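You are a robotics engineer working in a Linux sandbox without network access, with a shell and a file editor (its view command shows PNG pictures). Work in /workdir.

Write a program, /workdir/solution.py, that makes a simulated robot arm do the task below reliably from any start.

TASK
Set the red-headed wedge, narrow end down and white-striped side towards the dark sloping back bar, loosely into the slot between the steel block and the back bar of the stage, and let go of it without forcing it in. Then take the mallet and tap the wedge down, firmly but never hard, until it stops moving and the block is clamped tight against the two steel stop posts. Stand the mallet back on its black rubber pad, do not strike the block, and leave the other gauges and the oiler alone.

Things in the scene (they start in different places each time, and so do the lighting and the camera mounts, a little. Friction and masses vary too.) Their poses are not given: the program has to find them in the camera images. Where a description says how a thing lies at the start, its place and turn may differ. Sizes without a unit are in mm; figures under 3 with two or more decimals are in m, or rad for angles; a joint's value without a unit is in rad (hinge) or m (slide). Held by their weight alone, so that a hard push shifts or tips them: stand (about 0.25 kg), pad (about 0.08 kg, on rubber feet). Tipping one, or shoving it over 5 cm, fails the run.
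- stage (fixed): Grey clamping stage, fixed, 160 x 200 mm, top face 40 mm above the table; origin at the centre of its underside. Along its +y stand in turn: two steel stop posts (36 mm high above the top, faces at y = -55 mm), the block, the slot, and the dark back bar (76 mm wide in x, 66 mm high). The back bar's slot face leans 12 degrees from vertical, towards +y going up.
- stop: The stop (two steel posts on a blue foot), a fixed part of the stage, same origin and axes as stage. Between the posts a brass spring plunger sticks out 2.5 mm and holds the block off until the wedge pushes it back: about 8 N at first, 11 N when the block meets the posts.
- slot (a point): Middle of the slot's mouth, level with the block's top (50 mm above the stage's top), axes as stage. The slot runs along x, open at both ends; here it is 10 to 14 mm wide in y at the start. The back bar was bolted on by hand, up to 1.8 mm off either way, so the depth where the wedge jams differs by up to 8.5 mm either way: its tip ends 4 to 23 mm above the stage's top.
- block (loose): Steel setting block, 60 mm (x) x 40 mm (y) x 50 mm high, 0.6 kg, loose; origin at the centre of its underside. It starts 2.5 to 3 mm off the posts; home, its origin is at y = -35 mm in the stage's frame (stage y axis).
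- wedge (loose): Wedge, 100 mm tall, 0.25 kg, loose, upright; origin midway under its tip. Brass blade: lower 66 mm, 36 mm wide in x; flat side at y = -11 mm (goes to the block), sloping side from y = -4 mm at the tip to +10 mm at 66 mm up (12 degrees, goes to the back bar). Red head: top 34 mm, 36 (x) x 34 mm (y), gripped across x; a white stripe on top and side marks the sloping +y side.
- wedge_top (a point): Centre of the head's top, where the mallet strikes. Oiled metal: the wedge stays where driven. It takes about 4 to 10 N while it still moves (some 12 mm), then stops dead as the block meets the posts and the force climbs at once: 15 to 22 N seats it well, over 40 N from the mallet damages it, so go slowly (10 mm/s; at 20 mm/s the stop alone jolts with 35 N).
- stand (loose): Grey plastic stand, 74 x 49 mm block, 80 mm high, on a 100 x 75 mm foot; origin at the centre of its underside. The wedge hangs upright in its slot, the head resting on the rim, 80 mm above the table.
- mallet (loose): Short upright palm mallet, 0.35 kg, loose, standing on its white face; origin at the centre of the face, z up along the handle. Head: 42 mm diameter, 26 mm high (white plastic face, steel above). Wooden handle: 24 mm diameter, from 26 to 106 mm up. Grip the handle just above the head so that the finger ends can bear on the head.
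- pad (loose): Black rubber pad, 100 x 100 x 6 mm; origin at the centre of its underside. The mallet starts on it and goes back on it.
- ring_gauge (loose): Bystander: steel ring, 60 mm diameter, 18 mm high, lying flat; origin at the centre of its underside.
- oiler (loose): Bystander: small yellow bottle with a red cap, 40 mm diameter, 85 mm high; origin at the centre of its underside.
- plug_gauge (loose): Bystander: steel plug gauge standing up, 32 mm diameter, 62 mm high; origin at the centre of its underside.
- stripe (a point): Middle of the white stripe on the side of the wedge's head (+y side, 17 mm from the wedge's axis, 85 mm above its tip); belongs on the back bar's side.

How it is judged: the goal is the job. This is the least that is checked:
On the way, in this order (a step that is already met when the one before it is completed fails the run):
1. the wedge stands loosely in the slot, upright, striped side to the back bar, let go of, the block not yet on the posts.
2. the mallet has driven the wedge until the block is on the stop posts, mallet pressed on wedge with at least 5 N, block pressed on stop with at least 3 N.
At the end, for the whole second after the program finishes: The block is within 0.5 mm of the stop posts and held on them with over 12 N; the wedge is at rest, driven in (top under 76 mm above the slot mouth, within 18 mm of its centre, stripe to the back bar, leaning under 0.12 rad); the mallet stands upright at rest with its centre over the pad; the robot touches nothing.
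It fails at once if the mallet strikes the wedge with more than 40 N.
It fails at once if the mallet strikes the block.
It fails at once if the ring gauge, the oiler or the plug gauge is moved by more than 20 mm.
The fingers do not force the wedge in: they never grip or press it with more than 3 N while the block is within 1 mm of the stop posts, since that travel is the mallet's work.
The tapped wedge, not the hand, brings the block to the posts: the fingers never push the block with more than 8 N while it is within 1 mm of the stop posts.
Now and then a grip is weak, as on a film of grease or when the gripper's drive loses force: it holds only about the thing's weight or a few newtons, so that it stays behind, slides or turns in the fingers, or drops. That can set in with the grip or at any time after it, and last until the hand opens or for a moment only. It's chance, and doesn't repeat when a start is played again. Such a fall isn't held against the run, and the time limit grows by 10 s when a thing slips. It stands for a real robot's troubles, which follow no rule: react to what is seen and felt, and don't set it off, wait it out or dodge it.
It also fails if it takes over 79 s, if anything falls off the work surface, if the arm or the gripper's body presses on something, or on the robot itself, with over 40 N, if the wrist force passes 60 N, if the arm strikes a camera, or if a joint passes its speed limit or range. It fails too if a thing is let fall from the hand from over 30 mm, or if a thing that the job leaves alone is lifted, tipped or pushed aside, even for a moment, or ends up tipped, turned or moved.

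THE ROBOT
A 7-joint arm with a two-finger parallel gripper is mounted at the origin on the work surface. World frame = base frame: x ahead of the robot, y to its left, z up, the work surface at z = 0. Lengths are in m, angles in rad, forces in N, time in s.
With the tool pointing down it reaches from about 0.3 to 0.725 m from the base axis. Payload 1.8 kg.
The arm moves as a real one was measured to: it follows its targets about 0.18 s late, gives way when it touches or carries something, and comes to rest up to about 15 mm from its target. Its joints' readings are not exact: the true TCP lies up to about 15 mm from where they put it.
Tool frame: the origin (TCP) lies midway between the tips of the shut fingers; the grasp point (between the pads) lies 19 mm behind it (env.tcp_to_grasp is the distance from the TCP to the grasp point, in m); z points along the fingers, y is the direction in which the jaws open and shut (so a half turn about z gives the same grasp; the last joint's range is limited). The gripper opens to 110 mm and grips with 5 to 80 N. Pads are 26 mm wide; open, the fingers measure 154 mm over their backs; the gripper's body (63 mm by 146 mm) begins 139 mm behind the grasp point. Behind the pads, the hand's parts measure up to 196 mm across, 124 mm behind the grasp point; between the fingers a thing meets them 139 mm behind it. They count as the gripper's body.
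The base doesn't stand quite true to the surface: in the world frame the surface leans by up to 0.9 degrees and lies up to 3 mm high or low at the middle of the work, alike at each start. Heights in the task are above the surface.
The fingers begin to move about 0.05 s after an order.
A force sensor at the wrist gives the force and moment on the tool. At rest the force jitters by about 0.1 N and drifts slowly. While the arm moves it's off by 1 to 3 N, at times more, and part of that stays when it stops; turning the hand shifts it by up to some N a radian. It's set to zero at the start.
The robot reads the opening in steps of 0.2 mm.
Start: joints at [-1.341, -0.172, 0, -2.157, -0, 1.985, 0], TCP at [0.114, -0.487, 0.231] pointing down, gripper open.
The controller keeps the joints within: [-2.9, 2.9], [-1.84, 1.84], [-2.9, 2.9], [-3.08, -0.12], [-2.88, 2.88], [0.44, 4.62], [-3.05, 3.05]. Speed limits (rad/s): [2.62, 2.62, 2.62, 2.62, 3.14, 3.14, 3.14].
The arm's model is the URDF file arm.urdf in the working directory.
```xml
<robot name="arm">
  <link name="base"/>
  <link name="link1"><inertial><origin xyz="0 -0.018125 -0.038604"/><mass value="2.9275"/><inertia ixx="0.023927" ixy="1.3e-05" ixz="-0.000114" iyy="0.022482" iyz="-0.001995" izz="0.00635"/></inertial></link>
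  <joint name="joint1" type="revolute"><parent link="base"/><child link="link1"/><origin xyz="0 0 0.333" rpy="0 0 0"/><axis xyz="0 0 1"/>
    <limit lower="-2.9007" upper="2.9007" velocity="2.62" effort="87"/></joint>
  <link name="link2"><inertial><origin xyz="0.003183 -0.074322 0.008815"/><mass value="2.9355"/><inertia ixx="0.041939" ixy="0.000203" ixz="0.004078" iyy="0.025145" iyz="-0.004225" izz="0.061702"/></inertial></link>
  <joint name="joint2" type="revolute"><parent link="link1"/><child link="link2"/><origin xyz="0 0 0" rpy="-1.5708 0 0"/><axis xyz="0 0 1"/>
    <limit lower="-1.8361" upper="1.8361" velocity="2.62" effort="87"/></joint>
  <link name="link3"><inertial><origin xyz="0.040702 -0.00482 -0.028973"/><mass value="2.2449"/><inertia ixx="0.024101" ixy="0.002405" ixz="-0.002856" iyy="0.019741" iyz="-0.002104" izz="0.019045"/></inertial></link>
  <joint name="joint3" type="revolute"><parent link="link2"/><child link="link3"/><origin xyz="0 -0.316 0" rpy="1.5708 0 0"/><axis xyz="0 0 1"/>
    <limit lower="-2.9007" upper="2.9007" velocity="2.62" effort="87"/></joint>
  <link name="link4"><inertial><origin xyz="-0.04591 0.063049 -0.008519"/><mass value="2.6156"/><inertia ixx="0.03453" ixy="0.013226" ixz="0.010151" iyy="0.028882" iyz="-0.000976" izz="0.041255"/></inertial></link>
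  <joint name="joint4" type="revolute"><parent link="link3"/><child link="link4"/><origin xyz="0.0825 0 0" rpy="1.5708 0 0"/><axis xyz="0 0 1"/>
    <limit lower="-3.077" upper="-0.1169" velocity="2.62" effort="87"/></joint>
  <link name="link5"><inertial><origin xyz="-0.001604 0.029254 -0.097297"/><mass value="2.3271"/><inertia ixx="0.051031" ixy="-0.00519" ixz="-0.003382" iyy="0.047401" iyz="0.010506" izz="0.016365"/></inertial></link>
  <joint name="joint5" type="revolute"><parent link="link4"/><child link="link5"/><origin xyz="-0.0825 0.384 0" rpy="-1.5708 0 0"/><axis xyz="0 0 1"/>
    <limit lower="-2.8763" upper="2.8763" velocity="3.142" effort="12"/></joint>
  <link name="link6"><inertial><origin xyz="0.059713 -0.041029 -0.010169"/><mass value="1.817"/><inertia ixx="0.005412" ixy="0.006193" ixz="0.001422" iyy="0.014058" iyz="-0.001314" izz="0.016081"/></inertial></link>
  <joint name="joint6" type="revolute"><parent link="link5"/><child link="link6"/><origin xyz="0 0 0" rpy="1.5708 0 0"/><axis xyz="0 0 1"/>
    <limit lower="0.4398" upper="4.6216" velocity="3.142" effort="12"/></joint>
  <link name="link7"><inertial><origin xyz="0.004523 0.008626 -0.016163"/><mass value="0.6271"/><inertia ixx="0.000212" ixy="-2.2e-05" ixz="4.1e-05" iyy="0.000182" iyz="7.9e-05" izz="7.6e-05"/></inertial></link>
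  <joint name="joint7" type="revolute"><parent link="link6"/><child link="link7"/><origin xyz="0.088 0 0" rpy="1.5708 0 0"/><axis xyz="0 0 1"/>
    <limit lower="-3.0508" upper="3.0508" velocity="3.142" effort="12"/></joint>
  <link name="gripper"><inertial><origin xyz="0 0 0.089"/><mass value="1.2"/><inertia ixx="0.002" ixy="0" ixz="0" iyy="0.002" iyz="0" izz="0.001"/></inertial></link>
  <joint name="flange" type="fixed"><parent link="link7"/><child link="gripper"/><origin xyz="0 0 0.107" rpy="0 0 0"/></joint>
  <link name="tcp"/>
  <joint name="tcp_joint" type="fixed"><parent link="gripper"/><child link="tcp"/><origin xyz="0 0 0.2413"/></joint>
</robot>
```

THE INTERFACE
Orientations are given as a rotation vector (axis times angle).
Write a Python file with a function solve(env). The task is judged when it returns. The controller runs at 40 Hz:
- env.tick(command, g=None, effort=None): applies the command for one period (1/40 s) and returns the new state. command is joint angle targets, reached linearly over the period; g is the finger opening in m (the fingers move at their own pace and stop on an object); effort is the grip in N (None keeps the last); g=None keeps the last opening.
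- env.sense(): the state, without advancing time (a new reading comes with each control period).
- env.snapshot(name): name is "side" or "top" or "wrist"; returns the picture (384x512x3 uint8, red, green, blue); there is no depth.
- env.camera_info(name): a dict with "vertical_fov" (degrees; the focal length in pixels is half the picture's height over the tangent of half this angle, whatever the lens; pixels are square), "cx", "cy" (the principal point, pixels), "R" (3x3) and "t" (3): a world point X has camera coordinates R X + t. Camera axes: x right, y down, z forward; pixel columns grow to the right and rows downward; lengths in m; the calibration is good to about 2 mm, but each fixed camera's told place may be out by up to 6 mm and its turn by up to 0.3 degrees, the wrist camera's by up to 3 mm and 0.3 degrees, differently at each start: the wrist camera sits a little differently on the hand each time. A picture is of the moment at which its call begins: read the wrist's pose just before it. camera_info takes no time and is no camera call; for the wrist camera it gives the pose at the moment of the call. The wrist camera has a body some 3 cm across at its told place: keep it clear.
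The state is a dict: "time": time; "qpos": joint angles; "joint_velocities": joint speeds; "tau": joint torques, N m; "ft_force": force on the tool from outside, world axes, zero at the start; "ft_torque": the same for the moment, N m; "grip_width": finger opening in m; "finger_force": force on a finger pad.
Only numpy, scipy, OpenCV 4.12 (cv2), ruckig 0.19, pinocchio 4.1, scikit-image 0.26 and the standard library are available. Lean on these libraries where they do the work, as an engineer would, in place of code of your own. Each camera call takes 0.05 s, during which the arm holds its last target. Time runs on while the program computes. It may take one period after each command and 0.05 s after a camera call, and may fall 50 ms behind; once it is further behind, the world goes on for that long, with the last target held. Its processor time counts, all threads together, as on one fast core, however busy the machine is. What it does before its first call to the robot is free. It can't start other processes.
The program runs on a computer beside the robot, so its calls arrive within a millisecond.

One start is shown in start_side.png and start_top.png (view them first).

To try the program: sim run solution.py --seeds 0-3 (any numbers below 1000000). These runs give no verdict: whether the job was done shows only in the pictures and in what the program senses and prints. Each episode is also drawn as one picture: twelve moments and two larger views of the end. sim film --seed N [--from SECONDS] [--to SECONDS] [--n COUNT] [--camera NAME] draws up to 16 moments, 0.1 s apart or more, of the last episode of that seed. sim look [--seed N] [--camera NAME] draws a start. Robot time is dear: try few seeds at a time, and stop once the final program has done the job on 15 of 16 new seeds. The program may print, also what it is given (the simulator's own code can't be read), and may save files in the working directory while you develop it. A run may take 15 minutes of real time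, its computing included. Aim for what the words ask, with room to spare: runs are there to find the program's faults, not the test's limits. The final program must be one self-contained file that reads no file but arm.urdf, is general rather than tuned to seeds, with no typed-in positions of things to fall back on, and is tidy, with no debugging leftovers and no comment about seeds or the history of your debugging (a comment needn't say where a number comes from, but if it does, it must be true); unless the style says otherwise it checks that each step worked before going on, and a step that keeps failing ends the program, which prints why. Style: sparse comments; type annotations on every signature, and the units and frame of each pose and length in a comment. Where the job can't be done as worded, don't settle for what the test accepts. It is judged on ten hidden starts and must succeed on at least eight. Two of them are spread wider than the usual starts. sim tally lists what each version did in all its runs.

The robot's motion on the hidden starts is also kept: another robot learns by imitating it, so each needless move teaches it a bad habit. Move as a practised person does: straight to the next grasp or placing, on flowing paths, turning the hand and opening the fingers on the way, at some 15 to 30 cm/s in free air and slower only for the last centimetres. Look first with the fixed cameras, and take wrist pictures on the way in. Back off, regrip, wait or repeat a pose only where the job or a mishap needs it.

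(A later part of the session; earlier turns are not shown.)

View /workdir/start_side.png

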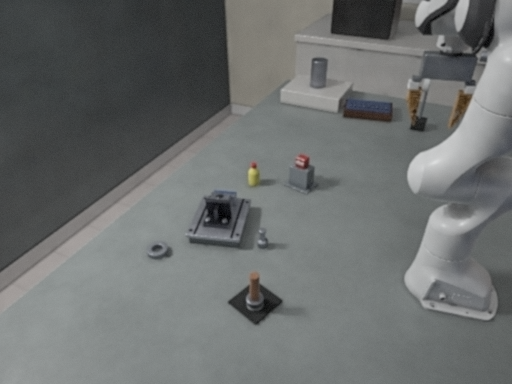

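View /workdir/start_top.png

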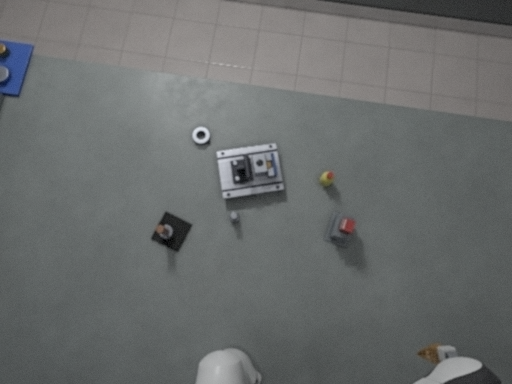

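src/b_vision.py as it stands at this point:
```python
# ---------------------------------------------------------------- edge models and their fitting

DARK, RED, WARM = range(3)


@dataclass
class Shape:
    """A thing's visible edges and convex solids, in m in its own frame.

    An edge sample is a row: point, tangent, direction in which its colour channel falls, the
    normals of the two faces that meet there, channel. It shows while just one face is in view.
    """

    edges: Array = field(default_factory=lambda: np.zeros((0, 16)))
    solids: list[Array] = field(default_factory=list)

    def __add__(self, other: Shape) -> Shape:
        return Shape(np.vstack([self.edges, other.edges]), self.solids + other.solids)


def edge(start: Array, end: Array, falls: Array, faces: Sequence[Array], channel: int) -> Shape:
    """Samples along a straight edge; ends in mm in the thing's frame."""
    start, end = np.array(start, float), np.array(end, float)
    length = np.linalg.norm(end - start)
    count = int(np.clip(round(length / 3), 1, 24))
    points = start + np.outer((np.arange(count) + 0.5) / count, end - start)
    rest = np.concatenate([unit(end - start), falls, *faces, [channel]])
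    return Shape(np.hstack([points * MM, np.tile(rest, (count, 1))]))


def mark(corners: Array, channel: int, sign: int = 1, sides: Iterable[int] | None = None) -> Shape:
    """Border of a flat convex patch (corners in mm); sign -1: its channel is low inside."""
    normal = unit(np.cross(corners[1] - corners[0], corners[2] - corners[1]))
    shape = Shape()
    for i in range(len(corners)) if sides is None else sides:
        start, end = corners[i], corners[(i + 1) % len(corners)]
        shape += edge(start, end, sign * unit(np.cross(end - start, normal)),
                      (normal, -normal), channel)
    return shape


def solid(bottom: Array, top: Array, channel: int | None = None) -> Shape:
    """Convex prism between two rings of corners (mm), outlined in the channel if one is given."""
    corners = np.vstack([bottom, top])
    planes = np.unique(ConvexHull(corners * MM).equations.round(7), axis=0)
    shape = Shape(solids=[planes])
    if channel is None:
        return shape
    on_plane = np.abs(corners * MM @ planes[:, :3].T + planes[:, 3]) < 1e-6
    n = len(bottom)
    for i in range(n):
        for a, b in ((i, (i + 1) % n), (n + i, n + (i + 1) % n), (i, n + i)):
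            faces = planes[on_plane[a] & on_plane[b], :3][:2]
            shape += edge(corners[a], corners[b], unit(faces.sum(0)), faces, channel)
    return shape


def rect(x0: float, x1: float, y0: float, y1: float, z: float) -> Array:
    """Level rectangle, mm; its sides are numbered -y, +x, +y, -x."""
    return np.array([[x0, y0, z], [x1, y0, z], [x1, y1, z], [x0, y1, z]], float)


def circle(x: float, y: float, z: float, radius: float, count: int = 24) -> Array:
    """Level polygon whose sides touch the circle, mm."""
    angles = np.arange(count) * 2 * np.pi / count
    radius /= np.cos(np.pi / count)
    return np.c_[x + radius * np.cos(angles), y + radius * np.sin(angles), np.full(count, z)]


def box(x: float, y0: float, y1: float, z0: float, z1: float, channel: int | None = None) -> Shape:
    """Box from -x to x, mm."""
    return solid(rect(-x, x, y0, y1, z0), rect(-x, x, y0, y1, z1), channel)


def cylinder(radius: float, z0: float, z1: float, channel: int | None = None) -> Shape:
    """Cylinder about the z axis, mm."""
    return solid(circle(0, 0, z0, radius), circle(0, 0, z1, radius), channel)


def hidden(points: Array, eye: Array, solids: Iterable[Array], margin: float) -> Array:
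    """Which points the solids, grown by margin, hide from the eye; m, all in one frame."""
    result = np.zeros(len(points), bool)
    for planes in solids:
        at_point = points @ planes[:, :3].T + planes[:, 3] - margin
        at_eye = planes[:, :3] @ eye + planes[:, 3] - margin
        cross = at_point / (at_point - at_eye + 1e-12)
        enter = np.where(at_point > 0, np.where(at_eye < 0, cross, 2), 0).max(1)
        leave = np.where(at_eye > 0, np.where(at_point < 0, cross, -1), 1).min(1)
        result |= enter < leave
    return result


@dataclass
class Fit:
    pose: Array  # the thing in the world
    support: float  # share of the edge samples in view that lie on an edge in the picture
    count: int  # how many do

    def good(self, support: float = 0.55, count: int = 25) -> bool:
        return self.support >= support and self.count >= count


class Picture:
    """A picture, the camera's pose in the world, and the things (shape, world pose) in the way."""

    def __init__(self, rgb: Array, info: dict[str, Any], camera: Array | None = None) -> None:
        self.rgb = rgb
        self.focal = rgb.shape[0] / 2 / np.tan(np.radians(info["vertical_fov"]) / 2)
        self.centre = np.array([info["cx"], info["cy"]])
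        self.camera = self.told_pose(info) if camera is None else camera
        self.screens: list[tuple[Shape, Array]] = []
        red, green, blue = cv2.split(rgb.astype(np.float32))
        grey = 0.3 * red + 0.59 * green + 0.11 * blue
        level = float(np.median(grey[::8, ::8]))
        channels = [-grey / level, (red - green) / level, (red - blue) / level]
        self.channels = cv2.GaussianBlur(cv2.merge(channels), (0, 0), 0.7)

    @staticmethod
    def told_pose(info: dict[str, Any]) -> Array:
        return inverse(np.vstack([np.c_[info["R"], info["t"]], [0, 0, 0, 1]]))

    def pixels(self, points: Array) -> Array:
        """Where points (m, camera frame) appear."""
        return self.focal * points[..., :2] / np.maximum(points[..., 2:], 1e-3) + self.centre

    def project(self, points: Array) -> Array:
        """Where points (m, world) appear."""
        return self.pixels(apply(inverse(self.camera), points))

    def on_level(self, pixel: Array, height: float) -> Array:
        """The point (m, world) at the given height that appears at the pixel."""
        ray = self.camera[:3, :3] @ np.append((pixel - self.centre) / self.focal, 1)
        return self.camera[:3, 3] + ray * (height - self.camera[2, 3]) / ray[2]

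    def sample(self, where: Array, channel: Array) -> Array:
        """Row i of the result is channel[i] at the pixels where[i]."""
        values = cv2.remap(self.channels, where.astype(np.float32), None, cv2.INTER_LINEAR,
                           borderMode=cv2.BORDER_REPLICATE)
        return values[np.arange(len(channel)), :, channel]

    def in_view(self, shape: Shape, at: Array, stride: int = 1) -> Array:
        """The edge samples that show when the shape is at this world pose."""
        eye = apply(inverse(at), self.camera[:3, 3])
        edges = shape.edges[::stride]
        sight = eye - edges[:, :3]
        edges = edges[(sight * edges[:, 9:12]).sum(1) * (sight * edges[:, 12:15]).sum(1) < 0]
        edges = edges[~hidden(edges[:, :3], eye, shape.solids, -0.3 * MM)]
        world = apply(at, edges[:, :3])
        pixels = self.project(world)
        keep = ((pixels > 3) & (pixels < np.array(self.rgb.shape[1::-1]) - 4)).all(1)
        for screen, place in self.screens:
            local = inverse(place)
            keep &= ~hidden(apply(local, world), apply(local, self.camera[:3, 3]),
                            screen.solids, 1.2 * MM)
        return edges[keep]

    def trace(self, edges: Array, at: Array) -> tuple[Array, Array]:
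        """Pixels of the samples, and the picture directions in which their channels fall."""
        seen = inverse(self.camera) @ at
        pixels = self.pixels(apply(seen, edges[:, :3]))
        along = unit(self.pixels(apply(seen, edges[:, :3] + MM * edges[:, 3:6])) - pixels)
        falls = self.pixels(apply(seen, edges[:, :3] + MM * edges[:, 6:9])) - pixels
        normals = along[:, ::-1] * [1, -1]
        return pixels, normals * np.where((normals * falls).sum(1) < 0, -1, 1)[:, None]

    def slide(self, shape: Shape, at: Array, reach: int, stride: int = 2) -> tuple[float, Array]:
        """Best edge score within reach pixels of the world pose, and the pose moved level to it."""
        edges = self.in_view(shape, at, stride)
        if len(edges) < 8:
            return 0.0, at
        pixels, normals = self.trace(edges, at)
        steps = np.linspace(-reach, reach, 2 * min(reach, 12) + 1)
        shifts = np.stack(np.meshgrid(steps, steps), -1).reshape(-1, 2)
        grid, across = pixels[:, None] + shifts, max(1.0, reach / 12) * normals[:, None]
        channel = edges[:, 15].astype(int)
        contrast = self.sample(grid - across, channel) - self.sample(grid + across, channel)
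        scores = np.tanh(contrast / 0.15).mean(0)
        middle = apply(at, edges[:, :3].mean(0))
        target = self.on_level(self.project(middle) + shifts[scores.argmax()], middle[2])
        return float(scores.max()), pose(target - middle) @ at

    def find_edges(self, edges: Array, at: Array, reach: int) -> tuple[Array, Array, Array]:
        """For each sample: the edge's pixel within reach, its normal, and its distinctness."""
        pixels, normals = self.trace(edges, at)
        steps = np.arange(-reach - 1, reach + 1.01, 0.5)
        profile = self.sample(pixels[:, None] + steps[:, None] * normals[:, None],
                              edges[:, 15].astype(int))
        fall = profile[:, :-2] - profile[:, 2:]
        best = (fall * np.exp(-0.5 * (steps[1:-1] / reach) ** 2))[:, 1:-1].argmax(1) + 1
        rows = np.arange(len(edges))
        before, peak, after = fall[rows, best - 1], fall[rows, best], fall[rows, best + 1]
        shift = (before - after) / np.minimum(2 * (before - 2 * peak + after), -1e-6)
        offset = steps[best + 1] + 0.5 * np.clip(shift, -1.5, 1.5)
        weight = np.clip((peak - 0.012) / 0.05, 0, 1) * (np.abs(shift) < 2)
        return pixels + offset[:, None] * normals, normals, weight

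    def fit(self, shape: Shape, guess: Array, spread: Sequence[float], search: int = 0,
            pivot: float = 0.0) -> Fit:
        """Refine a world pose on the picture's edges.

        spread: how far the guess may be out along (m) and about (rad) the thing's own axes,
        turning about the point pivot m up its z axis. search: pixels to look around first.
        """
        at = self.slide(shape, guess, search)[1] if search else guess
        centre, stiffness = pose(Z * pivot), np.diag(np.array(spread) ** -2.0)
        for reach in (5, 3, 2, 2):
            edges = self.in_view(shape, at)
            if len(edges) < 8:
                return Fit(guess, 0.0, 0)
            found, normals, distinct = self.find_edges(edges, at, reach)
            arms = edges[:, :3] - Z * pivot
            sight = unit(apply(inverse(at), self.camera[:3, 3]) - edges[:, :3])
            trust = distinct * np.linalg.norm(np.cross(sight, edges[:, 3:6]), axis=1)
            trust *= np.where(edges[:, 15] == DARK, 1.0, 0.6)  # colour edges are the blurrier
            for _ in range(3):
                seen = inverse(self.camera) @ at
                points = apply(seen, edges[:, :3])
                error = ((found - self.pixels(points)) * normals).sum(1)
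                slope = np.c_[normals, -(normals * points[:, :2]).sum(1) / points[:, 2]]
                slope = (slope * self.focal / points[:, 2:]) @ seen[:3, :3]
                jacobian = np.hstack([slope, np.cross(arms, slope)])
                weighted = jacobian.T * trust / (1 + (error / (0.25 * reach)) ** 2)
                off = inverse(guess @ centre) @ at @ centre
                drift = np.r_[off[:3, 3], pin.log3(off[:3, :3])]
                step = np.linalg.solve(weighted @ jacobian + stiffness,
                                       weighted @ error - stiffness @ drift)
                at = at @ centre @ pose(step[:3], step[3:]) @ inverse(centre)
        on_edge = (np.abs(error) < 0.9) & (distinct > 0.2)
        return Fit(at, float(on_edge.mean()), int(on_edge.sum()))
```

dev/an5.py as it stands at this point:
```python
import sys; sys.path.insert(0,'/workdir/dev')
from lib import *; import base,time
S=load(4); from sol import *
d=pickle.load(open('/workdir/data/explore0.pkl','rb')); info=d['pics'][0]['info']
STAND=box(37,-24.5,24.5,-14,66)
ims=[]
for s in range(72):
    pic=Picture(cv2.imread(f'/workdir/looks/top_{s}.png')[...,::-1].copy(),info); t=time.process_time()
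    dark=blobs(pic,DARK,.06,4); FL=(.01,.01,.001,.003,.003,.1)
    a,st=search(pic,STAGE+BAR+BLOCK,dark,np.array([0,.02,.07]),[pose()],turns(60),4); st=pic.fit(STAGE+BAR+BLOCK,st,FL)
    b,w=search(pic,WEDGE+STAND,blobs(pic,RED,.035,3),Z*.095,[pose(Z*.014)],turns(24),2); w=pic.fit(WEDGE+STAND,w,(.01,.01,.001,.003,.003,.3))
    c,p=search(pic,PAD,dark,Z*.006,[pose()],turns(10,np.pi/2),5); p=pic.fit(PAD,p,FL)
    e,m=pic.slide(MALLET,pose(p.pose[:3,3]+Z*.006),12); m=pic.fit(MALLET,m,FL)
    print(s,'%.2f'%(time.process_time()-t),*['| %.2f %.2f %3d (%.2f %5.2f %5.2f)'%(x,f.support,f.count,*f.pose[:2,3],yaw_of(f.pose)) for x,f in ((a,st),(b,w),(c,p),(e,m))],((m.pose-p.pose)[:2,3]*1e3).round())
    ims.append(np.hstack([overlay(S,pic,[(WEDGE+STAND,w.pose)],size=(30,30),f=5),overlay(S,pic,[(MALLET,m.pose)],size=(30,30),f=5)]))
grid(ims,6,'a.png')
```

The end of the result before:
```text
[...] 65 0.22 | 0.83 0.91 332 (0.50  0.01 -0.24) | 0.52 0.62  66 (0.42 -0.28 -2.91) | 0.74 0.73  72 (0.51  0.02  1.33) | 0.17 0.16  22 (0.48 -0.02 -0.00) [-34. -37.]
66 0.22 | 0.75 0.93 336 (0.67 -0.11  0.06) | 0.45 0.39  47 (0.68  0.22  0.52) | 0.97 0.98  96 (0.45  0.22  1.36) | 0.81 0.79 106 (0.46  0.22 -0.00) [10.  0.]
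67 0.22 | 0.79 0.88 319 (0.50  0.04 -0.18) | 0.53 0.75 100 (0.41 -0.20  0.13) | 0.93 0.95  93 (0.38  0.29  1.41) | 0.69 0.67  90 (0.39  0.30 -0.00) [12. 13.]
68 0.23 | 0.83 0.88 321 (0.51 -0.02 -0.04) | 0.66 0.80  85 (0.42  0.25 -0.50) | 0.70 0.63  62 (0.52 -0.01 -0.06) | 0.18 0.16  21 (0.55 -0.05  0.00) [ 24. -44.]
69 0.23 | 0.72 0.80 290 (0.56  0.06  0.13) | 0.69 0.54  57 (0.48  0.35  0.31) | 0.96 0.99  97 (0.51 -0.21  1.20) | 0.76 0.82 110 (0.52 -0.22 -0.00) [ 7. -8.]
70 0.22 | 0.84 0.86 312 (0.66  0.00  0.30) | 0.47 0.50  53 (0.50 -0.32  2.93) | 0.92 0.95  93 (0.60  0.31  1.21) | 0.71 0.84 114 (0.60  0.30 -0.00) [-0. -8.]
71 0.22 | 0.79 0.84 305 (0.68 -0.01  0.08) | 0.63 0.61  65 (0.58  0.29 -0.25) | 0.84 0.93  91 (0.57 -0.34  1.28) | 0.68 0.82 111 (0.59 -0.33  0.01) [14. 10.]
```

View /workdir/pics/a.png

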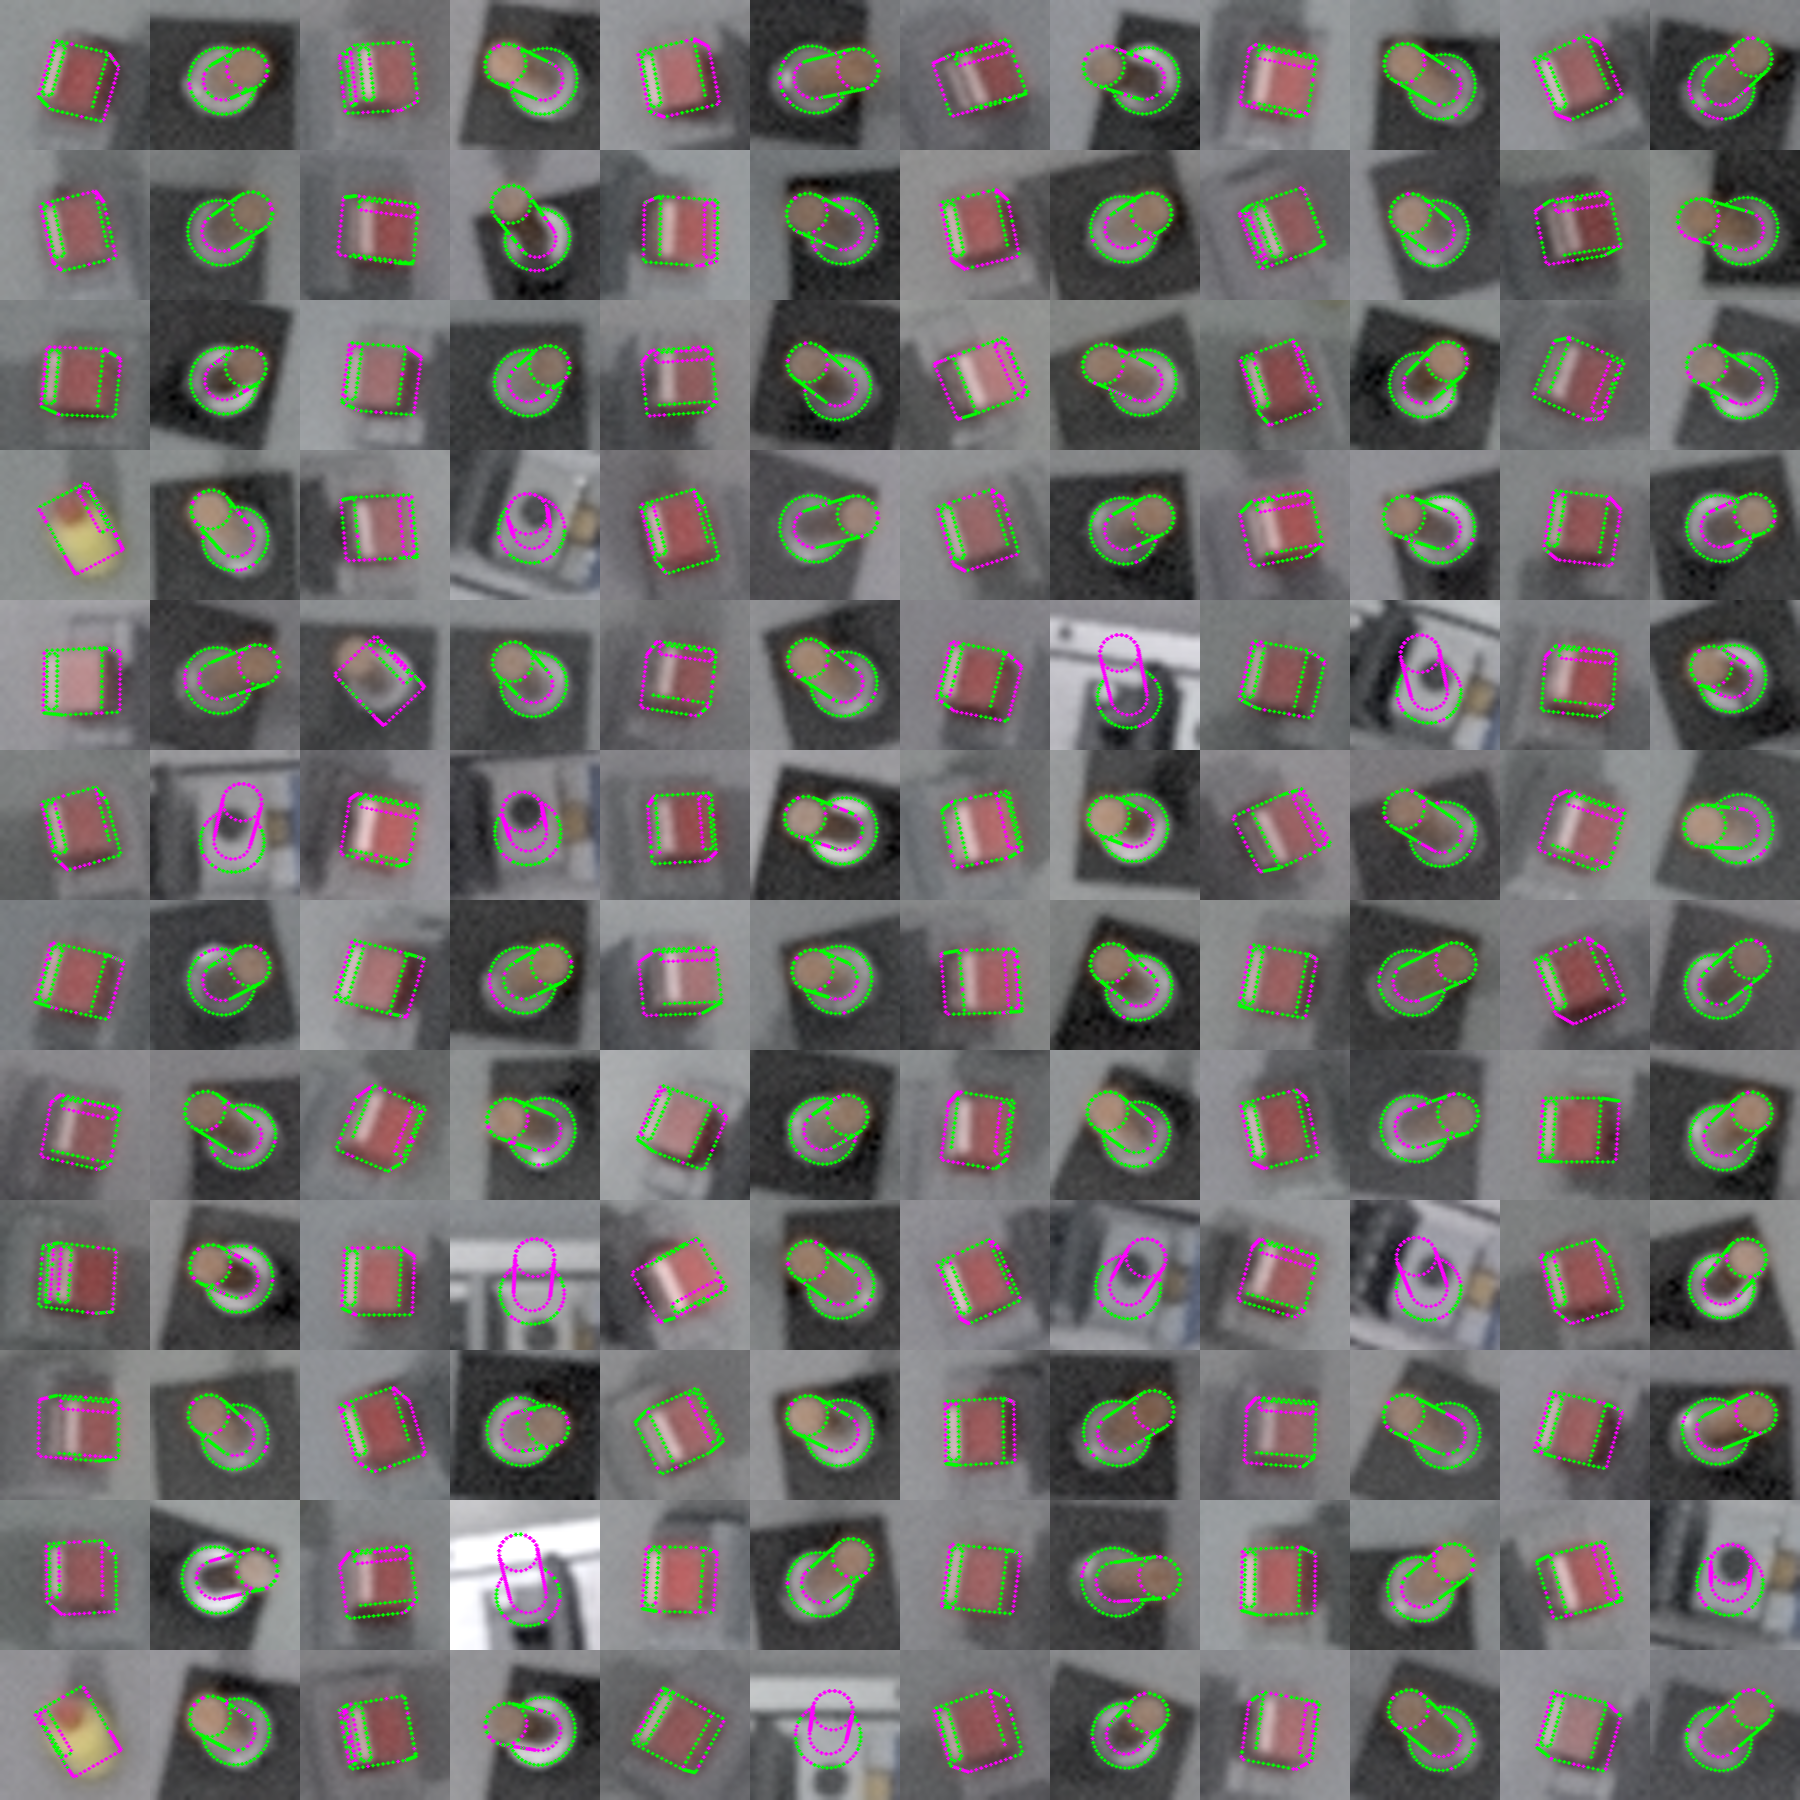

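```bash
cd /workdir; python - <<'E'
s=open('src/b_vision.py').read()
s=s.replace("""        sight = eye - edges[:, :3]
        edges = edges[(sight * edges[:, 9:12]).sum(1) * (sight * edges[:, 12:15]).sum(1) < 0]
""","""        sight = unit(eye - edges[:, :3])
        first, second = (sight * edges[:, 9:12]).sum(1), (sight * edges[:, 12:15]).sum(1)
        edges = edges[np.where(first == -second, np.abs(first) > 0.48, first * second < 0)]
""")
s=s.replace("""        channels = [-grey / level, (red - green) / level, (red - blue) / level]
        self.channels = cv2.GaussianBlur(cv2.merge(channels), (0, 0), 0.7)""","""        redness = np.maximum(red - green - 0.7 * np.maximum(green - blue, 0), -15)
        self.channels = cv2.GaussianBlur(cv2.merge([-grey, redness, red - blue]), (0, 0), 0.7) / level""")
open('src/b_vision.py','w').write(s)
E
cat > src/d_search.py <<'E'
# ---------------------------------------------------------------- finding things from afar


def blobs(picture: Picture, channel: int, size: float, count: int, share: float = 0) -> list[Array]:
    """Pixels of blobs about size m across within the arm's reach, share as strong as the best."""
    sigma = 0.4 * size * picture.focal / picture.camera[2, 3]
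    image = np.ascontiguousarray(picture.channels[..., channel])
    response = cv2.GaussianBlur(image, (0, 0), sigma) - cv2.blur(image, (int(7 * sigma) | 1,) * 2)
    rows, columns = np.nonzero(response == cv2.dilate(response, np.ones((9, 9))))
    found = []
    for i in np.argsort(-response[rows, columns])[:80]:
        pixel = np.array([columns[i], rows[i]], float)
        x, y, _ = picture.on_level(pixel, 0.05)
        if x > 0.15 and 0.25 < np.hypot(x, y) < 0.86:
            found.append((response[rows[i], columns[i]], pixel))
    return [pixel for strength, pixel in found[:count] if strength >= share * found[0][0]]


def search(pictures: Sequence[Picture], shape: Shape, pixels: Iterable[Array], anchor: Array,
           rests: Sequence[Array], yaws: Array, reach: int) -> tuple[float, Array]:
    """Score and world pose of a shape's best match, its anchor near a pixel of the first picture.

    anchor: m, thing's frame. rests: its possible poses at the world's origin, to be turned by yaws.
    """
    best = (0.0, pose())
    stride = 1 + len(shape.edges) // 150
    for pixel in pixels:
        for rest in rests:
            spot = pictures[0].on_level(pixel, apply(rest, anchor)[2])
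            for yaw in yaws:
                turned = pose(turn=yaw * Z) @ rest
                guess = pose(spot - apply(turned, anchor)) @ turned
                score, match = pictures[0].slide(shape, guess, reach, stride)
                score += sum(other.slide(shape, match, 7, stride)[0] for other in pictures[1:])
                best = max(best, (score / len(pictures), match), key=lambda scored: scored[0])
    return best


def turns(count: int, span: float = 2 * np.pi) -> Array:
    return np.arange(count) * span / count


E
python - <<'E'
s=open('/workdir/dev/an5.py').read()
a=s.index("    dark=");b=s.index("    print(s")
s=s[:a]+"""    FL=(.01,.01,.001,.003,.003,.1)
    a,st=search([pic],STAGE+BAR+BLOCK,blobs(pic,DARK,.06,4),np.array([0,.02,.07]),[pose()],turns(60),4); st=pic.fit(STAGE+BAR+BLOCK,st,FL)
    b,w=search([pic],WEDGE+STAND,blobs(pic,RED,.035,2,.75),Z*.095,[pose(Z*.014)],turns(36),2); w=pic.fit(WEDGE+STAND,w,(.01,.01,.001,.003,.003,.1))
    e,m=search([pic],MALLET,blobs(pic,WARM,.024,6),Z*.095,[pose(Z*.006)],turns(1),5); m=pic.fit(MALLET,m,FL)
    c,p=search([pic],PAD,[pic.project(m.pose[:3,3])],Z*.006,[pose()],turns(10,np.pi/2),10); p=pic.fit(PAD,p,FL)
    if min(a,b,c,e)<.56 or abs(yaw_of(w.pose))>.45:
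"""+"    "+s[b:]
open('/workdir/dev/an5.py','w').write(s)
E
python dev/an5.py
```

```text
1 0.19 | 0.66 0.62 224 (0.65 -0.04  0.34) | 0.62 0.80  85 (0.53 -0.36  0.02) | 0.19 0.29  28 (0.72  0.25  1.36) | 0.80 0.36  49 (0.69  0.23  0.00) [-31. -21.]
3 0.19 | 0.77 0.77 278 (0.59 -0.14  0.01) | 0.49 0.67  71 (0.47 -0.39  0.24) | 0.93 0.86  84 (0.45  0.35  1.37) | 0.67 0.69  93 (0.46  0.36 -0.00) [ 8. 12.]
8 0.19 | 0.73 0.77 278 (0.58 -0.00  0.15) | 0.61 0.70  74 (0.42 -0.34 -0.12) | 0.19 0.24  24 (0.73  0.22  0.61) | 0.82 0.37  50 (0.70  0.22  0.00) [-33.   4.]
11 0.19 | 0.64 0.56 203 (0.62 -0.07 -0.40) | 0.46 0.69  73 (0.51 -0.35  0.08) | 0.90 0.63  62 (0.45  0.39 -0.06) | 0.73 0.76 102 (0.43  0.40  0.00) [-15.  14.]
14 0.20 | 0.86 0.87 316 (0.68  0.03  0.21) | 0.52 0.61  65 (0.54 -0.23 -0.02) | 0.97 0.99  97 (0.57  0.28  1.37) | 0.71 0.79 107 (0.55  0.27 -0.01) [-16.  -8.]
18 0.19 | 0.74 0.77 278 (0.66 -0.07 -0.34) | 0.50 0.58  61 (0.57 -0.36 -0.37) | 0.95 0.92  90 (0.59  0.23  0.06) | 0.79 0.81 109 (0.59  0.22 -0.00) [ -1. -12.]
19 0.19 | 0.84 0.78 284 (0.48  0.05 -0.33) | 0.50 0.58  62 (0.35 -0.27  0.01) | 0.93 0.95  93 (0.37  0.37  0.32) | 0.75 0.89 119 (0.37  0.37  0.00) [ 2. -2.]
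20 0.20 | 0.80 0.80 290 (0.71 -0.05 -0.01) | 0.76 0.73  77 (0.64  0.22  0.20) | 0.22 0.23  23 (0.75  0.27  1.06) | 0.76 0.37  49 (0.75  0.24  0.01) [ -2. -31.]
25 0.18 | 0.72 0.62 223 (0.68 -0.11 -0.09) | 0.51 0.47  50 (0.57 -0.33  0.02) | 0.92 0.93  91 (0.52  0.20 -0.06) | 0.72 0.84 113 (0.53  0.18  0.00) [  7. -17.]
26 0.19 | 0.71 0.76 274 (0.67 -0.00  0.10) | 0.53 0.58  61 (0.58 -0.25 -0.20) | 0.97 0.97  95 (0.56  0.33  0.28) | 0.78 0.75 101 (0.56  0.32 -0.00) [-9. -3.]
31 0.18 | 0.59 0.57 206 (0.50  0.07  0.07) | 0.64 0.58  61 (0.40 -0.19 -0.20) | 0.18 0.30  29 (0.71 -0.25  0.02) | 0.75 0.41  55 (0.68 -0.22  0.00) [-28.  26.]
34 0.19 | 0.64 0.68 248 (0.49 -0.08  0.06) | 0.53 0.69  73 (0.41 -0.41  0.36) | 0.89 0.93  91 (0.54  0.36  0.29) | 0.73 0.82 111 (0.55  0.35  0.01) [ 10. -14.]
35 0.19 | 0.82 0.87 318 (0.49  0.01  0.30) | 0.53 0.60  64 (0.42 -0.28 -0.33) | 0.95 0.97  95 (0.35  0.29  1.25) | 0.76 0.84 112 (0.35  0.29 -0.00) [-0.  2.]
37 0.19 | 0.68 0.85 308 (0.56  0.06  0.14) | 0.74 0.72  76 (0.42  0.34 -0.22) | 0.20 0.34  33 (0.66 -0.32  0.39) | 0.84 0.38  51 (0.62 -0.30  0.00) [-36.  16.]
38 0.19 | 0.68 0.78 281 (0.66 -0.16  0.05) | 0.54 0.54  57 (0.56 -0.41 -0.00) | 0.92 0.97  95 (0.40  0.20  0.22) | 0.80 0.84 112 (0.41  0.22 -0.00) [12. 14.]
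42 0.19 | 0.80 0.86 312 (0.58  0.04  0.08) | 0.52 0.54  57 (0.44 -0.22 -0.31) | 0.91 0.94  92 (0.56  0.33  0.05) | 0.73 0.82 111 (0.56  0.34 -0.00) [6. 9.]
43 0.19 | 0.90 0.95 344 (0.69 -0.11  0.20) | 0.75 0.75  79 (0.54 -0.36 -0.47) | 0.21 0.26  25 (0.70  0.22  1.26) | 0.79 0.35  47 (0.67  0.20 -0.00) [-25. -21.]
46 0.19 | 0.73 0.81 294 (0.64 -0.12  0.07) | 0.74 0.54  57 (0.46  0.20  0.27) | 0.23 0.38  37 (0.74  0.28  0.04) | 0.75 0.32  43 (0.72  0.25 -0.00) [-25. -28.]
54 0.20 | 0.65 0.77 282 (0.52 -0.09  0.04) | 0.51 0.70  74 (0.38 -0.39 -0.11) | 0.97 0.98  96 (0.52  0.24  0.12) | 0.74 0.79 106 (0.53  0.23 -0.01) [ 3. -9.]
58 0.19 | 0.58 0.56 201 (0.65  0.07 -0.39) | 0.49 0.63  67 (0.52 -0.23 -0.15) | 0.92 0.94  92 (0.51  0.39  1.15) | 0.69 0.81 109 (0.52  0.38 -0.00) [  5. -11.]
60 0.19 | 0.85 0.84 302 (0.72 -0.03  0.30) | 0.66 0.46  49 (0.63  0.29  0.01) | 0.15 0.31  30 (0.70  0.20  1.08) | 0.70 0.41  55 (0.66  0.19  0.00) [-37. -12.]
66 0.19 | 0.75 0.93 336 (0.67 -0.11  0.06) | 0.48 0.56  59 (0.48 -0.40 -0.16) | 0.98 0.99  97 (0.45  0.22  1.36) | 0.83 0.78 104 (0.46  0.22 -0.00) [10.  0.]
68 0.19 | 0.83 0.88 321 (0.51 -0.02 -0.04) | 0.66 0.80  85 (0.42  0.25 -0.51) | 0.95 0.99  97 (0.46 -0.22  0.21) | 0.73 0.75 101 (0.46 -0.20  0.00) [ 6. 13.]
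```

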